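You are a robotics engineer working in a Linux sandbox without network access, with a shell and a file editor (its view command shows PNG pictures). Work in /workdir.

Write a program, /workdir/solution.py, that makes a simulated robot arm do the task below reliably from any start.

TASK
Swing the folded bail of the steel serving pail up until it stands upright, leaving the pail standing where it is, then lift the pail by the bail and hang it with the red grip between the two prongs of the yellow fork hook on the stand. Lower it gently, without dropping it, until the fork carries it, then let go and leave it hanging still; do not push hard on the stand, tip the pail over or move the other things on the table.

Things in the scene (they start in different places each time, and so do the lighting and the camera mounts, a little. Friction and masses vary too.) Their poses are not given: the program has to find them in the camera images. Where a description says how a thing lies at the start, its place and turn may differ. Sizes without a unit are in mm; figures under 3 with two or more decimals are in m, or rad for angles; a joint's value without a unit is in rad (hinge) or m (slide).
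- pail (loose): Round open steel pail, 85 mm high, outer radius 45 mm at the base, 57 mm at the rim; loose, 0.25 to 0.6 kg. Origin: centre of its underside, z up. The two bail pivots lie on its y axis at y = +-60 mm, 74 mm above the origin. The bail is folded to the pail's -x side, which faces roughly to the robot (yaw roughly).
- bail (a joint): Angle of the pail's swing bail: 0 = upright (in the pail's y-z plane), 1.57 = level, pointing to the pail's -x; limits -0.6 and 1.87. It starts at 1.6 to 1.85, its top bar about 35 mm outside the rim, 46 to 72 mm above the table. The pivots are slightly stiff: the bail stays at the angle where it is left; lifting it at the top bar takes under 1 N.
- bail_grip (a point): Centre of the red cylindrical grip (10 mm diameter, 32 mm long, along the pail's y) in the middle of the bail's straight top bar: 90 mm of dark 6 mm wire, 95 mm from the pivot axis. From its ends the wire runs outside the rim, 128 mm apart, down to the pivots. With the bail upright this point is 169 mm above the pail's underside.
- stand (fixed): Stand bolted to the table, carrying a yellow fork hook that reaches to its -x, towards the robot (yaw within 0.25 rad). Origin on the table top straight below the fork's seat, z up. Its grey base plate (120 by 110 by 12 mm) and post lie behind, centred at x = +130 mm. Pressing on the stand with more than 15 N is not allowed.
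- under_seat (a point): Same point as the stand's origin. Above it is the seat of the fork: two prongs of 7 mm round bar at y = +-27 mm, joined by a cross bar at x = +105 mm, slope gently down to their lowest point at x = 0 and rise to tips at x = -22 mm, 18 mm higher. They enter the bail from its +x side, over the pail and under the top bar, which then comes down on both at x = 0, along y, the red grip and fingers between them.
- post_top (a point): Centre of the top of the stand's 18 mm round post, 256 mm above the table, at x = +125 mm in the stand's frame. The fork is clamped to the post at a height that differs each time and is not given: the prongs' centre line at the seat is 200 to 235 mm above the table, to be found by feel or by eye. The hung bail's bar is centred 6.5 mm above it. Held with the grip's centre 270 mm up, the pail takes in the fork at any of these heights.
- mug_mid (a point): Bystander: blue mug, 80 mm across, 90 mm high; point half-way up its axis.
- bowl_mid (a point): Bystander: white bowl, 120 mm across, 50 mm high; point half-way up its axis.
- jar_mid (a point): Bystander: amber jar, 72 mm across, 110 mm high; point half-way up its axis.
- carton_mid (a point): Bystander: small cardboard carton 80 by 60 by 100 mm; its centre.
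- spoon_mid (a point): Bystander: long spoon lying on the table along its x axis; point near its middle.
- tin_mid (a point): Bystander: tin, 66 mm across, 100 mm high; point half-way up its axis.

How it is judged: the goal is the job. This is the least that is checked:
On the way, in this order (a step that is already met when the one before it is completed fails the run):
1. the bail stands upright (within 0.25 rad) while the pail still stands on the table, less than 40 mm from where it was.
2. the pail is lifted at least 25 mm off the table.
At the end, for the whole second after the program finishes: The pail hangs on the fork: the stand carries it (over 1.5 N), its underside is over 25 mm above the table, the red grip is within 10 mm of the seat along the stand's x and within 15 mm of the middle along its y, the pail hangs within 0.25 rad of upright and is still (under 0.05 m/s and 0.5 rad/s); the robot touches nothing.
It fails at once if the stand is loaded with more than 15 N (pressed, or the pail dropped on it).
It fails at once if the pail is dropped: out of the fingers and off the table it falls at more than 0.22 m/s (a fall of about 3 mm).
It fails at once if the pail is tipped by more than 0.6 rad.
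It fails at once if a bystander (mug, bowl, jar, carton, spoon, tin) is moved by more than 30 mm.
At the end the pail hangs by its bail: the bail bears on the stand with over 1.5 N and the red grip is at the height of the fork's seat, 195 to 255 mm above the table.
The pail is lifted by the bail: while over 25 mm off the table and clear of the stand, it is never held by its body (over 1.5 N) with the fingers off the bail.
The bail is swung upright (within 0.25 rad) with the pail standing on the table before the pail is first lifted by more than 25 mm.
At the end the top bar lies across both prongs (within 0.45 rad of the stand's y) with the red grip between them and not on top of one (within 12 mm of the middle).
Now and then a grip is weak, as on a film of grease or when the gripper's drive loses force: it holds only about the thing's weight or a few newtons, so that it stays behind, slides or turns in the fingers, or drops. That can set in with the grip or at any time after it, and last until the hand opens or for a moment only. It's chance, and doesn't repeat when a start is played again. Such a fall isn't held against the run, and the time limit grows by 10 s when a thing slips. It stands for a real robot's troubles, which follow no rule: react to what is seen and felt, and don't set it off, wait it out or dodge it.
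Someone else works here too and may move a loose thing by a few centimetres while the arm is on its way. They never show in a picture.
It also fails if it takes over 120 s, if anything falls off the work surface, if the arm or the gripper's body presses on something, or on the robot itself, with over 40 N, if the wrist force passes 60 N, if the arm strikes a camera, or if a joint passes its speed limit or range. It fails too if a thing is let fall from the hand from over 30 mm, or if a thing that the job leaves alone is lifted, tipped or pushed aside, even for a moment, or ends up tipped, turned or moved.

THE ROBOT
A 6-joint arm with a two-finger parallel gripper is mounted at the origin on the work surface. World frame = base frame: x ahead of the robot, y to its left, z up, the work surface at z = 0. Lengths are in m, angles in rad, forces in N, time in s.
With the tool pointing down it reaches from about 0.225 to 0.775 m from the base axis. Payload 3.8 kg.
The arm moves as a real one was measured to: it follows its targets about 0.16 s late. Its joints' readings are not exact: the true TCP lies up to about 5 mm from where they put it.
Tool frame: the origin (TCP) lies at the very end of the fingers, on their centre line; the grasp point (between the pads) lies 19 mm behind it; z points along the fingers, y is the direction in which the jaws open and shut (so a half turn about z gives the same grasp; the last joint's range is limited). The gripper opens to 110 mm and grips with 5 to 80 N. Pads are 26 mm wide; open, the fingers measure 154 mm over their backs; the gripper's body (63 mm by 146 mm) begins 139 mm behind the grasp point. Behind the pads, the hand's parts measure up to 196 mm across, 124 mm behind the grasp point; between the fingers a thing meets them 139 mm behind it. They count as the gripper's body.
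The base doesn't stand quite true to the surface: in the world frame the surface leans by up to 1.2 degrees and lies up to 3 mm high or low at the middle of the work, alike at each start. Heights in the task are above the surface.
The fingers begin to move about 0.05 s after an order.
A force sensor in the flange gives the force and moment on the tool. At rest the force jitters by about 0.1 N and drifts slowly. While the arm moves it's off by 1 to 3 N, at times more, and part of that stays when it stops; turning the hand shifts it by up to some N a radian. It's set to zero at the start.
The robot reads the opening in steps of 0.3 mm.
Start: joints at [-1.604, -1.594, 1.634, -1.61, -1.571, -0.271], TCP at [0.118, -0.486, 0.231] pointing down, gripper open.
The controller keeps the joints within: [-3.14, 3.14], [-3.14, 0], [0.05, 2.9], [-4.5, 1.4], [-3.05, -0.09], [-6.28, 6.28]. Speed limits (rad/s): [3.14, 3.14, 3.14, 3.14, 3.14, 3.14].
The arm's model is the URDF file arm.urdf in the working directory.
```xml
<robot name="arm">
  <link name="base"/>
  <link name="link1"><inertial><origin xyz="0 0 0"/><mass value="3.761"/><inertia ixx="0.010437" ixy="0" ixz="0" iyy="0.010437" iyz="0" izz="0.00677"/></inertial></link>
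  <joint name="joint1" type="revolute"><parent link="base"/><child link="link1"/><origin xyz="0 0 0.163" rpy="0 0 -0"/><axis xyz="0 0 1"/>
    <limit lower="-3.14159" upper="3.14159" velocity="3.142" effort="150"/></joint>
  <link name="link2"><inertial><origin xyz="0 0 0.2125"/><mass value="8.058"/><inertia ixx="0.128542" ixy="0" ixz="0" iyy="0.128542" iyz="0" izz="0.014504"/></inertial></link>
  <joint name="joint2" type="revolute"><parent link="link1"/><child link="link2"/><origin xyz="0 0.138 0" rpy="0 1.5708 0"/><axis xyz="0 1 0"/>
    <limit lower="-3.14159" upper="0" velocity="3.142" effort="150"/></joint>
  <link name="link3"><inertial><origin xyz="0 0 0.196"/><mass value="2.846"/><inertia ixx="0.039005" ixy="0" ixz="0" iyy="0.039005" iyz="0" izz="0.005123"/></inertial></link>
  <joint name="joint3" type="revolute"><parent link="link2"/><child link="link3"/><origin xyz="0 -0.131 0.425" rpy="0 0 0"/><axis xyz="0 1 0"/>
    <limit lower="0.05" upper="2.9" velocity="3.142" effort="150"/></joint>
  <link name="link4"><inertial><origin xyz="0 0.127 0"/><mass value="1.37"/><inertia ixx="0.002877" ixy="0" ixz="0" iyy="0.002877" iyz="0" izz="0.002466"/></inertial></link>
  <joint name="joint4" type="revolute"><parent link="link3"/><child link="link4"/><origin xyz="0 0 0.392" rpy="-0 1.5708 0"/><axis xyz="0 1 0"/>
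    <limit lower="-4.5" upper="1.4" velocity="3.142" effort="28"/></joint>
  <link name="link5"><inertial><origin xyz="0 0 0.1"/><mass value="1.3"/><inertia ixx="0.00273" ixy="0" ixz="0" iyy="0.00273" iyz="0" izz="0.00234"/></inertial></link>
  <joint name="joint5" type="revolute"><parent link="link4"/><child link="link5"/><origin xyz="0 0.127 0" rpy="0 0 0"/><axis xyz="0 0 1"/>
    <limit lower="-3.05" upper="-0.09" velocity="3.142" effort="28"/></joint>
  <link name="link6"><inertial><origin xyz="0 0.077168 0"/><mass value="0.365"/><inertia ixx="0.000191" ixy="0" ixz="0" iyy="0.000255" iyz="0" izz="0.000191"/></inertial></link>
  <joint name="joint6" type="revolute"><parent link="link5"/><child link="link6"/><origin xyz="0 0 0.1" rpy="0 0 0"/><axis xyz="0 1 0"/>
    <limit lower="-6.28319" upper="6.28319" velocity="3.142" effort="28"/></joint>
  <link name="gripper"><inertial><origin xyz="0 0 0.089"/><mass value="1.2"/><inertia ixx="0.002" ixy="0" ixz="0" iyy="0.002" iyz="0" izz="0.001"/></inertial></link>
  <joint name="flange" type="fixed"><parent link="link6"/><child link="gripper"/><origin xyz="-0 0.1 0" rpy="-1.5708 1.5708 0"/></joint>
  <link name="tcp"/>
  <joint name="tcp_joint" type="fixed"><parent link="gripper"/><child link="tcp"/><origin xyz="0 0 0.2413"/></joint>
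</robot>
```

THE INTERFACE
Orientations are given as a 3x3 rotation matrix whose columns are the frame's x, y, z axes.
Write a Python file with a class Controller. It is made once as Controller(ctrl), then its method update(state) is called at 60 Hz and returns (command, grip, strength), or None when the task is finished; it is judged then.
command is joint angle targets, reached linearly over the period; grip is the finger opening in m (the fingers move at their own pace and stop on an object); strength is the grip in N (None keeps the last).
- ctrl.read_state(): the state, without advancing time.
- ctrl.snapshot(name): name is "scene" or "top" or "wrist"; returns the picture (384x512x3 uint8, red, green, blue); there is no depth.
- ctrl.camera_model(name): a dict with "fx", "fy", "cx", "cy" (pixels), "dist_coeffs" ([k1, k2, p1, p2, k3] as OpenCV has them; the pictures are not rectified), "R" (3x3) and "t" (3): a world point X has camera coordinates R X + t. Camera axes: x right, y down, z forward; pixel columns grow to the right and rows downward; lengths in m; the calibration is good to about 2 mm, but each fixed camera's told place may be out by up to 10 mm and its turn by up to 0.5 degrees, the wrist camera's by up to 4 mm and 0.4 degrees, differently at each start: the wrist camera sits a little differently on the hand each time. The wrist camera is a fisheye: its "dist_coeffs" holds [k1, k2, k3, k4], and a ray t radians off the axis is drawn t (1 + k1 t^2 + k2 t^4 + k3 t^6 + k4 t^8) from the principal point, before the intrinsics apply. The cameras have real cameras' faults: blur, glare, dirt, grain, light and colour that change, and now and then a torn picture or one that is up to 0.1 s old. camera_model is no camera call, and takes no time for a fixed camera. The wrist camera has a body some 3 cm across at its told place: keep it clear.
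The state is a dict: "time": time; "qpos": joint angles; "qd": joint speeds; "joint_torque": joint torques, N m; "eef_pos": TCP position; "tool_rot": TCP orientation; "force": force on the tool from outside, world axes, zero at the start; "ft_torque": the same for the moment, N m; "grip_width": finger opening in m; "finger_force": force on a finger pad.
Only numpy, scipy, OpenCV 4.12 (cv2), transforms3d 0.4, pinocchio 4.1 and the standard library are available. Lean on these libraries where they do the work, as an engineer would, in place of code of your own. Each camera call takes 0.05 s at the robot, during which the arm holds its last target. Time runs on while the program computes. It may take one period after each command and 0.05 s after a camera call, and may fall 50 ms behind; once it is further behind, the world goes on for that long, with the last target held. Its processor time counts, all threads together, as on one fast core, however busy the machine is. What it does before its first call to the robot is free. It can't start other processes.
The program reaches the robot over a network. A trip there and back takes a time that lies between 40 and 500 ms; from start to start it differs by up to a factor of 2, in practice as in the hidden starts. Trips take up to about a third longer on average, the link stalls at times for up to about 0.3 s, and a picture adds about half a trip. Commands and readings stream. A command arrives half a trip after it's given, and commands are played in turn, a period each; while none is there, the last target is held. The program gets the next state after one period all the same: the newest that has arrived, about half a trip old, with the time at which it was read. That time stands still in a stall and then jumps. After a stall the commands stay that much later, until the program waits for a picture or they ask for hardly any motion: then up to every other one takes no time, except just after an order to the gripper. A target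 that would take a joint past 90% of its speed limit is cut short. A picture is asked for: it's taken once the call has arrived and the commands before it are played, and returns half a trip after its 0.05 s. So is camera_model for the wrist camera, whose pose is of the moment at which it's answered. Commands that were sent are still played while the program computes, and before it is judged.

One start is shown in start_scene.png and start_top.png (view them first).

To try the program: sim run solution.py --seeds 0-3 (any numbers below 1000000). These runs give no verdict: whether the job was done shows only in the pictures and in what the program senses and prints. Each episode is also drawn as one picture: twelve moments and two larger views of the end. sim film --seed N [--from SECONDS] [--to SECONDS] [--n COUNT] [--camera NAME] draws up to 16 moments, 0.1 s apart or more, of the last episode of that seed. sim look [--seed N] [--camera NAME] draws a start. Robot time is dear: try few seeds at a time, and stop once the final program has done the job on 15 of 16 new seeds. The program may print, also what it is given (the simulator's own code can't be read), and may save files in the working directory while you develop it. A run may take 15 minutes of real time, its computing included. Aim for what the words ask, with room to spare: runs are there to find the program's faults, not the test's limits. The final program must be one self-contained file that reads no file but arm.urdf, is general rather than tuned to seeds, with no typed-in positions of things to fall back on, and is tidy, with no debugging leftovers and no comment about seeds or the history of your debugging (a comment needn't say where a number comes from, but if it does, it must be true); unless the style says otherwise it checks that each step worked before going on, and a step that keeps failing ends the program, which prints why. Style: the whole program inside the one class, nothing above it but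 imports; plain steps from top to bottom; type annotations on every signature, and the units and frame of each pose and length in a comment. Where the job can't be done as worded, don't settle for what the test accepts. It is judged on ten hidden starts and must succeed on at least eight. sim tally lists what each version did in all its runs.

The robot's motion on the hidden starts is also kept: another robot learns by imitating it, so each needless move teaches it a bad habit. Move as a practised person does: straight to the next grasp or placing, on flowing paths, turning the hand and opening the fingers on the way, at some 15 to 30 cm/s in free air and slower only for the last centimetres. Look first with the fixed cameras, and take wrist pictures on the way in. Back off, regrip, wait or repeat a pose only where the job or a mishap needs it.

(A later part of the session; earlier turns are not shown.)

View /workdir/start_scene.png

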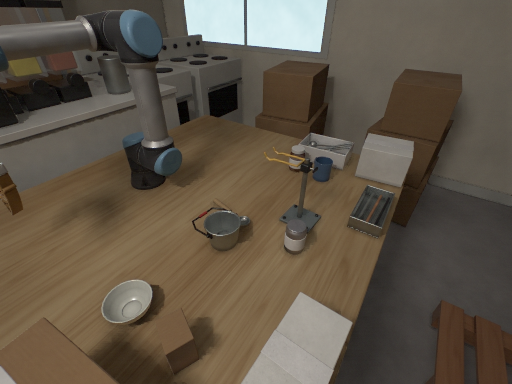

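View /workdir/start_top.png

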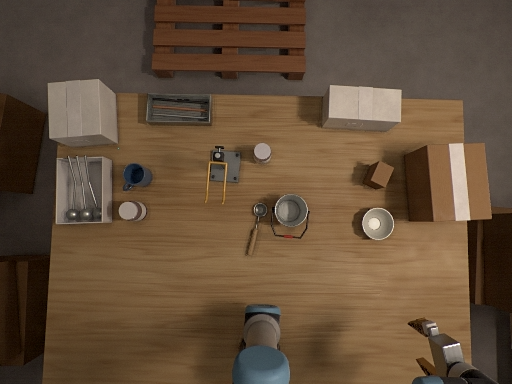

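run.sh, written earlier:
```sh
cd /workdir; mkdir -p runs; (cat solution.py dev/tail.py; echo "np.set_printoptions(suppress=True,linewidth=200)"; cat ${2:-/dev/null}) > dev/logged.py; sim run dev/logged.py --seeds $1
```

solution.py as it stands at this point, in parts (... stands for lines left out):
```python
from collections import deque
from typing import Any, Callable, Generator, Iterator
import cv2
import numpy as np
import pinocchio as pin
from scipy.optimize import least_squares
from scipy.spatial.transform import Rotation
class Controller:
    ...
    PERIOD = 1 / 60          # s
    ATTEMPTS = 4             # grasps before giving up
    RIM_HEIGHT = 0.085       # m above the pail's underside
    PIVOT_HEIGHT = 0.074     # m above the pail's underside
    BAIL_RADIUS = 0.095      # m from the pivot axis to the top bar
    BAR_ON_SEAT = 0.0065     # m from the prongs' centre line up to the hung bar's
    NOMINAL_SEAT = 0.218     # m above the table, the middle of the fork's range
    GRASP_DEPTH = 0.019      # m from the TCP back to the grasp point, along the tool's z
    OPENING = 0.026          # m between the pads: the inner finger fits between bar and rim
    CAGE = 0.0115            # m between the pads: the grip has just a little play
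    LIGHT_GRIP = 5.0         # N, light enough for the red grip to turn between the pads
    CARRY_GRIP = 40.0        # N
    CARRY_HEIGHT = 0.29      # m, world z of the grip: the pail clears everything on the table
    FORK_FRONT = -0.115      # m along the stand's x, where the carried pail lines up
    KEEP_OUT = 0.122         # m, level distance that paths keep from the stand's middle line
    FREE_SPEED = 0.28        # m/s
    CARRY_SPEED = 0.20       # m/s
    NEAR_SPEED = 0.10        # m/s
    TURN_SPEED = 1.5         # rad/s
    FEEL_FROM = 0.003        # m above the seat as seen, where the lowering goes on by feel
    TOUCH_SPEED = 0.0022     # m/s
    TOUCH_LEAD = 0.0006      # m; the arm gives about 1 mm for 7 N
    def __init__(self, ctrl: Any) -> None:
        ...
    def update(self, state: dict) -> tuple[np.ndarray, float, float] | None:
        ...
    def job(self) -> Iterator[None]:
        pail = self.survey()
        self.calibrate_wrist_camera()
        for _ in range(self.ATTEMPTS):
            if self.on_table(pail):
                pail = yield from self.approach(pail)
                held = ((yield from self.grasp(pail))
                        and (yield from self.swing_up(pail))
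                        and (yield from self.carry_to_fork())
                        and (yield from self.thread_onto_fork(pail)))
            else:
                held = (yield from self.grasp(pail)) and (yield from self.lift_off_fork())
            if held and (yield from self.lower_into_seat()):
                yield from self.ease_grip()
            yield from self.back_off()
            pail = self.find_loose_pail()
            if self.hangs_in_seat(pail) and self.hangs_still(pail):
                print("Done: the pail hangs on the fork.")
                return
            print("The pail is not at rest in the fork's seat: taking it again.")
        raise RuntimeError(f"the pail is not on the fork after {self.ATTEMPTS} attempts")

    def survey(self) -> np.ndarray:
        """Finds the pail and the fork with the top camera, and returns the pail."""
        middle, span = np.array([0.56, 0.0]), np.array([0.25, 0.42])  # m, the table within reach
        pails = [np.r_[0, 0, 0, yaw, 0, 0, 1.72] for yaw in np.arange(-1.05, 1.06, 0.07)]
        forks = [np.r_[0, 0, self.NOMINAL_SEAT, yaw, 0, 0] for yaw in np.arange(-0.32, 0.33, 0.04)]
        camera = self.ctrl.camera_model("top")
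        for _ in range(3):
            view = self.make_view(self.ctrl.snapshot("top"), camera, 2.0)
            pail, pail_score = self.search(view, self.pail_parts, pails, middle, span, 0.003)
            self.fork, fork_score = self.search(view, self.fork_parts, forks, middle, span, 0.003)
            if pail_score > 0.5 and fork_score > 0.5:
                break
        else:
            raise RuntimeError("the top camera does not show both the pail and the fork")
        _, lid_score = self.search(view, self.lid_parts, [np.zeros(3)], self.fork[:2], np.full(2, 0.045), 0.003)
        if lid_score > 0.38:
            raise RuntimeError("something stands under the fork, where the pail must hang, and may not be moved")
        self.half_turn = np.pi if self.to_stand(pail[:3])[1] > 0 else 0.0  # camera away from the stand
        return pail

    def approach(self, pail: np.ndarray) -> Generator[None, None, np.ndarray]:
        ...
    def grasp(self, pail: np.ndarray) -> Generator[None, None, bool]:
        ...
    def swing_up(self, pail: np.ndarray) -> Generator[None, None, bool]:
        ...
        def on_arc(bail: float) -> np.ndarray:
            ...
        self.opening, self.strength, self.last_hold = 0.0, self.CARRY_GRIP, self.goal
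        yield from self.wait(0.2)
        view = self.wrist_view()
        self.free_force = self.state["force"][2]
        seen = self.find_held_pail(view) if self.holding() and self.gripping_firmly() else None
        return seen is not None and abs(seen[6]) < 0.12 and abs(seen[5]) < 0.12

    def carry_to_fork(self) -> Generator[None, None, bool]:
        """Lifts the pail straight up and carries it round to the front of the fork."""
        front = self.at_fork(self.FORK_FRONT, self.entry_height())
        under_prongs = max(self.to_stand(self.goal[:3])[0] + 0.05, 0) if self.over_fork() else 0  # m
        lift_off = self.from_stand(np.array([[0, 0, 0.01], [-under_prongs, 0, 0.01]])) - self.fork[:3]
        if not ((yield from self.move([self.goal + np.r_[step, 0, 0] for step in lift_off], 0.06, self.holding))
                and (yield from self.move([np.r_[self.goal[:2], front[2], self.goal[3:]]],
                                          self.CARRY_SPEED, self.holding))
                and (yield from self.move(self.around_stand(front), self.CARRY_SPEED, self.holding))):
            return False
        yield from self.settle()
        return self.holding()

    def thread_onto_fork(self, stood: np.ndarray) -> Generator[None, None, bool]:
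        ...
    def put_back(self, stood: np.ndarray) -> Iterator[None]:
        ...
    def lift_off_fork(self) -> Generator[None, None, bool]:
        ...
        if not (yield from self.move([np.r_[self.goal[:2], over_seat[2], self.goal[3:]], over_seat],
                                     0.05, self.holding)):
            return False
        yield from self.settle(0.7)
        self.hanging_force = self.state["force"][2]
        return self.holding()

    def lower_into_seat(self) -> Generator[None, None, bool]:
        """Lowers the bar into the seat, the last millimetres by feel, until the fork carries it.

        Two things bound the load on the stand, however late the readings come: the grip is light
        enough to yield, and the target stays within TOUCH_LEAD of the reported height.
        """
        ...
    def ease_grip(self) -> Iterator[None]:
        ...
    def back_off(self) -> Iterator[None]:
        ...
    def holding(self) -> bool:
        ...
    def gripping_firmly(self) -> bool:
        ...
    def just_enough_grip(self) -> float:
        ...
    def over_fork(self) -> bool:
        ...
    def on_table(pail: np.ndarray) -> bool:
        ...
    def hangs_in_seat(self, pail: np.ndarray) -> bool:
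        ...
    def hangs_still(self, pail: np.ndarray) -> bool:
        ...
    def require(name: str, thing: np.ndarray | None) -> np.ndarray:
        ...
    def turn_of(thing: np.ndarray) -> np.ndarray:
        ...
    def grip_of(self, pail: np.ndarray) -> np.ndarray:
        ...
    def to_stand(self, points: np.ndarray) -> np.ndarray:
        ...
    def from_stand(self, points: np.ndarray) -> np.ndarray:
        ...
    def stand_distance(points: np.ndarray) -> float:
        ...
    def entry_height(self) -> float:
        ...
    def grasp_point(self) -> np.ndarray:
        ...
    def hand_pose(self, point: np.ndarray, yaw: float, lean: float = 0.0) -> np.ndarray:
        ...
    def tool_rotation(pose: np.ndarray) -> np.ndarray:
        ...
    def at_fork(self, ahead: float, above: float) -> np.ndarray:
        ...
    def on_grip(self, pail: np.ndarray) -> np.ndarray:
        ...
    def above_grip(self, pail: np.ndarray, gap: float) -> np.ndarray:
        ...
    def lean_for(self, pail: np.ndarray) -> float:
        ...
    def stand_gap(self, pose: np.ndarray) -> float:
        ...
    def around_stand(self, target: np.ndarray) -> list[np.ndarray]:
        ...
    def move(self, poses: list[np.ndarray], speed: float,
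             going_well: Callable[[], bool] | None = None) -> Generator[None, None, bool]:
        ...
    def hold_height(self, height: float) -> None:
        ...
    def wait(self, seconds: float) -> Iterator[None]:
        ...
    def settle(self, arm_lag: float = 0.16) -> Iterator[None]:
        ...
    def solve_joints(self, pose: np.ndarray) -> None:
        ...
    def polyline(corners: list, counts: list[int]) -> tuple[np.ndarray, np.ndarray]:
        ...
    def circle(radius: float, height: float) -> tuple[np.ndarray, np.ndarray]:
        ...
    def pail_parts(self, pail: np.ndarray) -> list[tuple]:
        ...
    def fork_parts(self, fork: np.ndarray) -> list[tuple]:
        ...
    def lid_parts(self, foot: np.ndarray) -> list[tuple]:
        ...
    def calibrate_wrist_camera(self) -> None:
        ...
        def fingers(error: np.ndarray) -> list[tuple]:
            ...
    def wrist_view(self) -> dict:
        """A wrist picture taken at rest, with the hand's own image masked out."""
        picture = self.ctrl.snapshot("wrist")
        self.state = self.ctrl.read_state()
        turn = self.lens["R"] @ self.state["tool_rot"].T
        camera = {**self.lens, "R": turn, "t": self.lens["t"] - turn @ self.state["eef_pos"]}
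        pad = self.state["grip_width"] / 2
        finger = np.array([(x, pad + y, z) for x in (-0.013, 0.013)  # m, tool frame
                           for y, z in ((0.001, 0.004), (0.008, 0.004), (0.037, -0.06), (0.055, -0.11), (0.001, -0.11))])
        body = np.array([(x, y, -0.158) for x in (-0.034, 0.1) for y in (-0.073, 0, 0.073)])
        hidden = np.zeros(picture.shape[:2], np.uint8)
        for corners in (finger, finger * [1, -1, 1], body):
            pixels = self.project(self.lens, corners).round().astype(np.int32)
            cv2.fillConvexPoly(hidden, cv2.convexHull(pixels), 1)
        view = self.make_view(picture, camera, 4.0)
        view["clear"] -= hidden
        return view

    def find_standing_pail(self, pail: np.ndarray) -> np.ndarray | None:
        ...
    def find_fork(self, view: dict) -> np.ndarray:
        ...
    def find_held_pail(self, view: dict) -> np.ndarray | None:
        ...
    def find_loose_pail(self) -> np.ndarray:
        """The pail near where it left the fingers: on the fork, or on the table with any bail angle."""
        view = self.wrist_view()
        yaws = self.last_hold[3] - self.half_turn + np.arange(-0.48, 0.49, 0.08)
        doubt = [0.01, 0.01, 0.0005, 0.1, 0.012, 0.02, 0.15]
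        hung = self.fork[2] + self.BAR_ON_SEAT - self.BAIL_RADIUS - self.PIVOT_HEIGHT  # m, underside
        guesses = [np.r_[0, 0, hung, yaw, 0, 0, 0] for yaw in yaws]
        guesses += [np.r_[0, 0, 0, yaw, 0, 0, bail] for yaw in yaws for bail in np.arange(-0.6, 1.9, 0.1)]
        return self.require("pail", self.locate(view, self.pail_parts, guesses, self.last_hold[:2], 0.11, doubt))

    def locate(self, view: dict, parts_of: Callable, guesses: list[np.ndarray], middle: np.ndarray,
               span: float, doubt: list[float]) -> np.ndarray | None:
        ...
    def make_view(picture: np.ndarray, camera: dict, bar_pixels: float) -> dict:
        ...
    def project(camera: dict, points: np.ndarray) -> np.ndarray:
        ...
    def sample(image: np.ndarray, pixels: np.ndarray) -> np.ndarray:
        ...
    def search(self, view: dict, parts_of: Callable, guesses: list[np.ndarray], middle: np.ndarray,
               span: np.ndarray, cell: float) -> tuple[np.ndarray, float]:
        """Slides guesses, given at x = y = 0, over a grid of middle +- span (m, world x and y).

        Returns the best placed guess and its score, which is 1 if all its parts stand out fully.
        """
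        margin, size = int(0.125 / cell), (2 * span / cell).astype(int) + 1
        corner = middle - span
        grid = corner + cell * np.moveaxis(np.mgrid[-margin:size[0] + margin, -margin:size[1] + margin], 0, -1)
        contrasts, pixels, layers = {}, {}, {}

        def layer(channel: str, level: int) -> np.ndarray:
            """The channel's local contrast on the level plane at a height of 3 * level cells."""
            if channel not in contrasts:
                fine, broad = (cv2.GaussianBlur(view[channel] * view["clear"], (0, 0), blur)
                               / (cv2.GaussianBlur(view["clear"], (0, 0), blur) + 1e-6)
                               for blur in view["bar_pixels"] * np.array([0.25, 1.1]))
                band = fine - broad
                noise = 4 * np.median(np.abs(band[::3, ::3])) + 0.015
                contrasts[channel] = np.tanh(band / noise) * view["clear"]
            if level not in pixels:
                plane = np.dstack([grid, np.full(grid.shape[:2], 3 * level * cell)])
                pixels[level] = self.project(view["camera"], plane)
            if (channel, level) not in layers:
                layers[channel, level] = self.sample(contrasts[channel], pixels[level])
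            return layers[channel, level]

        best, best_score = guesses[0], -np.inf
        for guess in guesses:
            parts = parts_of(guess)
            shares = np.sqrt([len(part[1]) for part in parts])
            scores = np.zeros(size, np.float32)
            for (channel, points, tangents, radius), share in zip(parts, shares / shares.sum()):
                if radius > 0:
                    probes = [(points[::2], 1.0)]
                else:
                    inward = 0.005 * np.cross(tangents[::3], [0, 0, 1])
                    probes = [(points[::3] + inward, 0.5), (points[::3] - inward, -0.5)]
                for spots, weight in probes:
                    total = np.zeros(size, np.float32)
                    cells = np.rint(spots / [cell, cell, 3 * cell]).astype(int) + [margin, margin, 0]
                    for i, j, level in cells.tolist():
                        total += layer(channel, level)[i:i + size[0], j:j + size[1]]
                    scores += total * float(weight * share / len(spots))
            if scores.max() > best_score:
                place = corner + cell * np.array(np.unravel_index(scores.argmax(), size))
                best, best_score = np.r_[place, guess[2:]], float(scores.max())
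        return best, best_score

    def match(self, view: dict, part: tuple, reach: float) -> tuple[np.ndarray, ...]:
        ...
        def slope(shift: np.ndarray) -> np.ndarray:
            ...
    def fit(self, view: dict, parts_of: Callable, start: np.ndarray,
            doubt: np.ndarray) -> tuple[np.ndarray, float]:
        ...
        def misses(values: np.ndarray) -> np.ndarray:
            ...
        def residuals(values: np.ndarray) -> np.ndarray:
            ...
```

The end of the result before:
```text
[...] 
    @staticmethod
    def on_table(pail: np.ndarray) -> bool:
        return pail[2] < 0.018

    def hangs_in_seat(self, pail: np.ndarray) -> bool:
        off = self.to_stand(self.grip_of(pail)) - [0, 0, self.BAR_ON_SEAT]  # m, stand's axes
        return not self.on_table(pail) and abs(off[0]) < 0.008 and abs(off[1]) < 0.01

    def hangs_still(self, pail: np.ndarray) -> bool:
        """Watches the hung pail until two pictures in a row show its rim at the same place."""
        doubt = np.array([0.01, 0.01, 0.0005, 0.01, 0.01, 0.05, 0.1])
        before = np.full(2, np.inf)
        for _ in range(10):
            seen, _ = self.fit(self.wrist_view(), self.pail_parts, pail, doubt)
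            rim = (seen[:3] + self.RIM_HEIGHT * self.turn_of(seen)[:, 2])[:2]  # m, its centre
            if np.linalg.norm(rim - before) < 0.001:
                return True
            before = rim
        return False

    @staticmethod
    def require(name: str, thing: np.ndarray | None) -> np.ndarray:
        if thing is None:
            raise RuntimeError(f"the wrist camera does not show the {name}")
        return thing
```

```bash
cd /workdir; python3 - <<'E'
for f in('solution.py','dev/verbose.py'):
    s=open(f).read()
    def rep(a,b):
        global s
        assert a in s,a
        s=s.replace(a,b)
    rep('''        _, lid_score = self.search(view, self.lid_parts, [np.zeros(3)], self.fork[:2], np.full(2, 0.045), 0.003)
''','''        _, lid_score = self.search(view, self.lid_parts, [np.zeros(3)],
                                   self.fork[:2], np.full(2, 0.045), 0.003)
''')
    rep("something stands under the fork, where the pail must hang, and may not be moved","a thing that may not be moved stands where the pail has to hang")
    rep('''        lift_off = self.from_stand(np.array([[0, 0, 0.01], [-under_prongs, 0, 0.01]])) - self.fork[:3]
        if not ((yield from self.move([self.goal + np.r_[step, 0, 0] for step in lift_off], 0.06, self.holding))
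                and (yield from self.move([np.r_[self.goal[:2], front[2], self.goal[3:]]],
                                          self.CARRY_SPEED, self.holding))
''','''        lifted = self.goal + [0, 0, 0.01, 0, 0]
        clear = lifted - under_prongs * np.r_[np.cos(self.fork[3]), np.sin(self.fork[3]), 0, 0, 0]
        high = np.r_[clear[:2], front[2], clear[3:]]
        if not ((yield from self.move([lifted, clear], 0.06, self.holding))
                and (yield from self.move([high], self.CARRY_SPEED, self.holding))
''')
    rep('''        finger = np.array([(x, pad + y, z) for x in (-0.013, 0.013)  # m, tool frame
                           for y, z in ((0.001, 0.004), (0.008, 0.004), (0.037, -0.06), (0.055, -0.11), (0.001, -0.11))])
''','''        profile = ((0.001, 0.004), (0.008, 0.004), (0.037, -0.06), (0.055, -0.11), (0.001, -0.11))
        finger = np.array([(x, pad + y, z) for x in (-0.013, 0.013) for y, z in profile])  # m, tool frame
''')
    rep('''        return self.require("pail", self.locate(view, self.pail_parts, guesses, self.last_hold[:2], 0.11, doubt))
''','''        seen = self.locate(view, self.pail_parts, guesses, self.last_hold[:2], 0.11, doubt)
        return self.require("pail", seen)
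''')
    rep('''        grid = corner + cell * np.moveaxis(np.mgrid[-margin:size[0] + margin, -margin:size[1] + margin], 0, -1)
''','''        grid = corner + cell * np.dstack(np.mgrid[-margin:size[0] + margin, -margin:size[1] + margin])
''')
    open(f,'w').write(s)
E
sed -i 's/cat solution.py dev/cat dev\/verbose.py dev/' dev/run.sh
cat > dev/exp4.py <<'E'
_L=Controller
class Controller(_L):
    plan=None;n=0;nh=0;ns=0
    def update(s,st):
        r=super().update(st)
        if s.plan is None:
            P={-0.276:('carry_to_fork',0.0,50),-0.117:('putback',),0.279:('regrasp',),0.15:('lower_into_seat',0.0,12),0.05:('carry_to_fork',0.75,14)}
            s.plan=P[min(P,key=lambda v:abs(v-s.fork[1]))];print('PLAN',s.plan)
        if r is not None and (s.n or s.log[-1][-1].startswith(s.plan[0])):
            s.n+=1
            if 0<s.n-s.plan[1]*60<=s.plan[2]: return r[0],.0105,5
        return r
    def find_held_pail(s,v):
        s.nh+=1
        return None if s.plan[0]=='putback' and s.nh==2 else super().find_held_pail(v)
    def hangs_still(s,p):
        s.ns+=1;t=s.state['time'];r=super().hangs_still(p);print('still',r,round(s.state['time']-t,2))
        return r and not(s.plan[0]=='regrasp' and s.ns==1)
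E
bash dev/run.sh 24,25,26,32,33 dev/exp4.py | grep -v "survey\|drawn\|mount"
```

```text
seed 24: ran (36.23 s, 1.49 s of it while the program computed)
  peaks (forces smoothed over 0.04 s; joint_speed as a share of its limit): {'wrist_N': 4.43, 'joint_speed': 0.26}; upsets: ['pail was moved 35 mm at 3.6 s']
  printed:
    PLAN ('carry_to_fork', 0.75, 14)
      see 4.51 [ 0.64  -0.104  0.     0.2    0.     0.     1.82 ] 0.62 [ 0.6413 -0.1027 -0.003   0.209  -0.0018  0.0028  1.7945] 0.6
      see 9.64 [ 0.644 -0.1   -0.013  0.209  0.     0.    -0.06 ] 0.55 [ 0.6372 -0.1034 -0.0062  0.2079 -0.0028  0.0171 -0.155 ] 0.57
    swung [-0.0041 -0.0007 -0.0031 -0.0011 -0.001   0.0142 -1.9495] [-0.003  0.017 -0.155] [ 0.0126  0.003  -0.0045]
      see 11.14 [ 0.642 -0.104  0.     0.209  0.     0.    -0.   ] 0.71 [ 0.6391 -0.1023 -0.0002  0.2057  0.0132 -0.0019 -0.034 ] 0.77
    final [ 0.1261 -0.1722 -0.0557] [ 0.206  0.013 -0.002 -0.034]
    The pail is not at rest in the fork's seat: taking it again.
      see 12.57 [ 0.646 -0.101 -0.     0.206  0.     0.     0.066] 0.68 [ 0.6394 -0.103   0.0003  0.2056  0.0028 -0.0009 -0.0309] 0.8
      see 15.48 [ 0.641 -0.102 -0.009  0.206  0.     0.    -0.06 ] 0.57 [ 0.6391 -0.1025 -0.0014  0.2036  0.0038 -0.0029 -0.0106] 0.78
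    swung [-0.0003  0.0005 -0.0017 -0.002   0.001  -0.002   0.0203] [ 0.004 -0.003 -0.011] [ 0.0003  0.0005 -0.0018]
      see 18.12 [ 0.638 -0.102  0.     0.289  0.     0.    -0.3  ] 0.79 [ 0.6345 -0.1    -0.0005  0.2756  0.0092 -0.0007 -0.344 ] 0.9
    final [ 0.1467 -0.1568 -0.0616] [ 0.276  0.009 -0.001 -0.344]
    The pail is not at rest in the fork's seat: taking it again.
      see 20.31 [ 0.641 -0.101 -0.001  0.276  0.     0.    -0.244] 0.62 [ 0.6354 -0.1015 -0.0001  0.2733  0.005  -0.0008 -0.338 ] 0.85
      see 23.43 [ 0.635 -0.1   -0.01   0.273  0.     0.     0.   ] 0.55 [ 0.634  -0.102  -0.0043  0.2732 -0.0001  0.0087 -0.0056] 0.69
    swung [-0.0014 -0.0005 -0.0042 -0.0001 -0.0052  0.0095  0.3323] [-0.     0.009 -0.006] [ 0.0004  0.0009 -0.0043]
      see 26.77 [ 0.442  0.115  0.111 -0.2    0.     0.     0.   ] 0.52 [ 0.4408  0.115   0.121  -0.1985  0.0151 -0.0069 -0.0134] 0.61
    slip [ 0.0003 -0.      0.0002] [-0.199  0.015 -0.007 -0.013] W 4.0
      see 26.77 [ 0.559  0.084  0.228 -0.2    0.     0.   ] 0.99 [ 0.5595  0.0837  0.2271 -0.206  -0.0003 -0.0111] 0.91
    contact -0.0007 0.06
      see 33.67 [ 0.559  0.084  0.065 -0.206  0.     0.     0.   ] 0.67 [ 0.5599  0.0853  0.0646 -0.2134  0.014  -0.0091 -0.0191] 0.76
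    final [ 0.0003 -0.0007 -0.0001] [-0.213  0.014 -0.009 -0.019]
    still True 1.14
    Done: the pail hangs on the fork.
    saved 25
seed 25: ran (31.1 s, 1.23 s of it while the program computed)
  peaks (forces smoothed over 0.04 s; joint_speed as a share of its limit): {'wrist_N': 4.55, 'joint_speed': 0.29}
  printed:
    PLAN ('carry_to_fork', 0.0, 50)
      see 4.83 [ 0.585  0.086  0.    -0.15   0.     0.     1.82 ] 0.64 [ 0.5768  0.0854  0.0056 -0.1648 -0.0029  0.0049  1.7003] 0.79
      see 9.58 [ 0.576  0.084 -0.004 -0.165  0.     0.     0.   ] 0.7 [ 0.5753  0.0848  0.0031 -0.1791 -0.0042 -0.0108 -0.0286] 0.83
    swung [-0.0014 -0.0006 -0.0025 -0.0143 -0.0014 -0.0157 -1.7289] [-0.004 -0.011 -0.029] [-0.0013 -0.0003 -0.0025]
      see 11.95 [ 0.578  0.085  0.    -0.178  0.     0.    -0.   ] 0.9 [ 0.5752  0.0873  0.     -0.1613  0.0125  0.0082 -0.0218] 0.93
    final [ 0.0977  0.3485 -0.0555] [-0.161  0.013  0.008 -0.022]
    The pail is not at rest in the fork's seat: taking it again.
      see 14.07 [ 0.568  0.086  0.    -0.161  0.     0.    -0.122] 0.68 [ 0.574   0.0859 -0.003  -0.1631  0.0047  0.0003 -0.0404] 0.83
      see 16.8 [ 0.572  0.085 -0.003 -0.163  0.     0.     0.   ] 0.69 [ 0.5755  0.0842  0.004  -0.1503 -0.0095 -0.0152 -0.0143] 0.83
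    swung [ 0.0016 -0.0017  0.007   0.0129 -0.0141 -0.0155  0.0261] [-0.009 -0.015 -0.014] [0.0006 0.0008 0.007 ]
      see 20.62 [ 0.407 -0.287  0.121  0.12   0.     0.     0.   ] 0.63 [ 0.4108 -0.2872  0.1266  0.1301 -0.0069 -0.0143 -0.0096] 0.8
    slip [0.0005 0.0002 0.0059] [ 0.13  -0.007 -0.014 -0.01 ] W 3.3
      see 20.62 [ 0.533 -0.273  0.228  0.15   0.     0.   ] 0.94 [ 0.5279 -0.2723  0.2345  0.1408  0.0012 -0.0095] 0.89
    contact -0.0039 0.16
      see 28.6 [ 0.53  -0.27   0.072  0.141  0.     0.     0.   ] 0.8 [ 0.5287 -0.2722  0.0719  0.1393 -0.0093 -0.0051 -0.0076] 0.78
    final [ 0.0007  0.0015 -0.0001] [ 0.139 -0.009 -0.005 -0.008]
    still True 1.03
    Done: the pail hangs on the fork.
    saved 24
seed 26: ran (37.11 s, 1.16 s of it while the program computed)
  peaks (forces smoothed over 0.04 s; joint_speed as a share of its limit): {'wrist_N': 56.02, 'joint_speed': 0.3}
  printed:
    PLAN ('putback',)
      see 5.41 [0.558 0.236 0.    0.35  0.    0.    1.62 ] 0.73 [ 0.5564  0.2371  0.0022  0.3617  0.0031 -0.0026  1.6259] 0.93
      see 10.11 [0.556 0.236 0.002 0.362 0.    0.    0.   ] 0.6 [ 0.5539  0.2365  0.0037  0.3413 -0.0013  0.0157  0.0192] 0.77
    swung [-0.0025 -0.0006  0.0015 -0.0204 -0.0044  0.0183 -1.6067] [-0.001  0.016  0.019] [-0.0016  0.0005  0.0015]
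      see 20.42 [ 0.546  0.275  0.     0.362  0.     0.    -0.   ] 0.9 [ 0.5445  0.2735  0.0011  0.3679 -0.0025  0.0024  0.012 ] 0.84
    final [-0.0394  0.3741 -0.0544] [ 0.368 -0.002  0.002  0.012]
    The pail is not at rest in the fork's seat: taking it again.
      see 22.06 [ 0.54   0.271  0.001  0.368  0.     0.    -0.088] 0.67 [0.5441 0.2753 0.005  0.3665 0.0031 0.0005 0.0104] 0.89
      see 24.9 [0.544 0.275 0.005 0.366 0.    0.    0.   ] 0.6 [0.543  0.2738 0.0052 0.3433 0.0014 0.0188 0.0332] 0.78
    swung [-0.0011 -0.0015  0.0002 -0.0232 -0.0017  0.0183  0.0228] [0.001 0.019 0.033] [-0.0012 -0.0012  0.0002]
      see 28.68 [ 0.409 -0.082  0.121 -0.16   0.     0.     0.   ] 0.59 [ 0.4091 -0.0833  0.1202 -0.171   0.0077  0.0051  0.0131] 0.79
    slip [-0.0008 -0.0012 -0.0006] [-0.171  0.008  0.005  0.013] W 3.7
      see 28.68 [ 0.533 -0.106  0.228 -0.16   0.     0.   ] 0.96 [ 0.5357 -0.1075  0.2219 -0.1643  0.0003 -0.0107] 0.98
    contact 0.0021 0.38
      see 34.45 [ 0.536 -0.108  0.059 -0.164  0.     0.     0.   ] 0.77 [ 0.5351 -0.1069  0.0596 -0.175   0.003   0.0035  0.0049] 0.74
    final [-0.0005 -0.      0.0002] [-0.175  0.003  0.003  0.005]
    still True 1.14
    Done: the pail hangs on the fork.
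    saved 26
seed 32: stopped at 15.40 s: the force at the wrist passed 60 N (15.4 s, 0.26 s of it while the program computed)
  peaks (forces smoothed over 0.04 s; joint_speed as a share of its limit): {'wrist_N': 60.92, 'joint_speed': 0.37}
  printed:
    PLAN ('lower_into_seat', 0.0, 12)
      see 4.7 [ 0.578 -0.121  0.    -0.21   0.     0.     1.82 ] 0.75 [ 0.5758 -0.1191  0.002  -0.1736  0.0045 -0.0055  1.6979] 0.87
      see 9.52 [ 0.575 -0.12   0.002 -0.174  0.     0.     0.   ] 0.62 [ 0.574  -0.1189  0.0008 -0.1693  0.005   0.0073  0.0062] 0.67
    swung [-0.0018  0.0001 -0.0011  0.0043  0.0005  0.0127 -1.6917] [0.005 0.007 0.006] [-0.0002 -0.0002 -0.0011]
      see 12.98 [0.471 0.16  0.121 0.08  0.    0.    0.   ] 0.65 [ 0.4714  0.1619  0.1183  0.0831 -0.0107  0.0002  0.    ] 0.69
    slip [ 0.0003  0.002  -0.0022] [ 0.083 -0.011  0.     0.   ] W 5.9
      see 12.98 [0.592 0.165 0.208 0.11  0.    0.   ] 1.0 [ 0.5863  0.1641  0.2132  0.0941 -0.0009 -0.0146] 0.98
seed 33: ran (35.98 s, 1.0 s of it while the program computed)
  peaks (forces smoothed over 0.04 s; joint_speed as a share of its limit): {'wrist_N': 7.93, 'joint_speed': 0.28}; upsets: ['pail was moved 18 mm at 4.2 s']
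  printed:
    PLAN ('regrasp',)
      see 4.96 [ 0.676 -0.135  0.    -0.01   0.     0.     1.82 ] 0.5 [ 0.6737 -0.1369  0.0008 -0.0468  0.0038 -0.0051  1.7275] 0.94
      see 10.15 [ 0.675 -0.133 -0.009 -0.047  0.     0.    -0.06 ] 0.53 [ 0.6706 -0.1361  0.0017 -0.0552  0.0061  0.0175  0.0083] 0.74
    swung [-0.0031  0.0008  0.0009 -0.0084  0.0024  0.0226 -1.7192] [0.006 0.018 0.008] [-0.0001  0.0002  0.0009]
      see 14.65 [ 0.425  0.294  0.111  0.04   0.     0.    -0.06 ] 0.49 [ 0.421   0.294   0.1213  0.0358  0.0083  0.009  -0.0021] 0.74
    slip [-0.0001  0.0005  0.0008] [ 0.036  0.008  0.009 -0.002] W 5.0
      see 14.65 [0.542 0.307 0.208 0.04  0.    0.   ] 0.99 [ 0.5334  0.3047  0.2146  0.0252 -0.0001  0.0027] 1.0
    contact -0.0028 0.17
      see 22.66 [0.529 0.306 0.052 0.105 0.    0.    0.   ] 0.58 [0.5302 0.3065 0.052  0.0972 0.0178 0.014  0.0336] 0.6
    final [-0.0038 -0.0012 -0.0001] [0.097 0.018 0.014 0.034]
    still True 1.52
    The pail is not at rest in the fork's seat: taking it again.
    contact 0.0004 0.3
      see 32.99 [0.535 0.307 0.052 0.025 0.    0.    0.   ] 0.58 [ 0.5318  0.3067  0.0521 -0.0173  0.0124  0.0029 -0.0296] 0.71
    final [ 0.0016 -0.0002 -0.    ] [-0.017  0.012  0.003 -0.03 ]
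    still True 1.48
    Done: the pail hangs on the fork.
    saved 27
5 run
```

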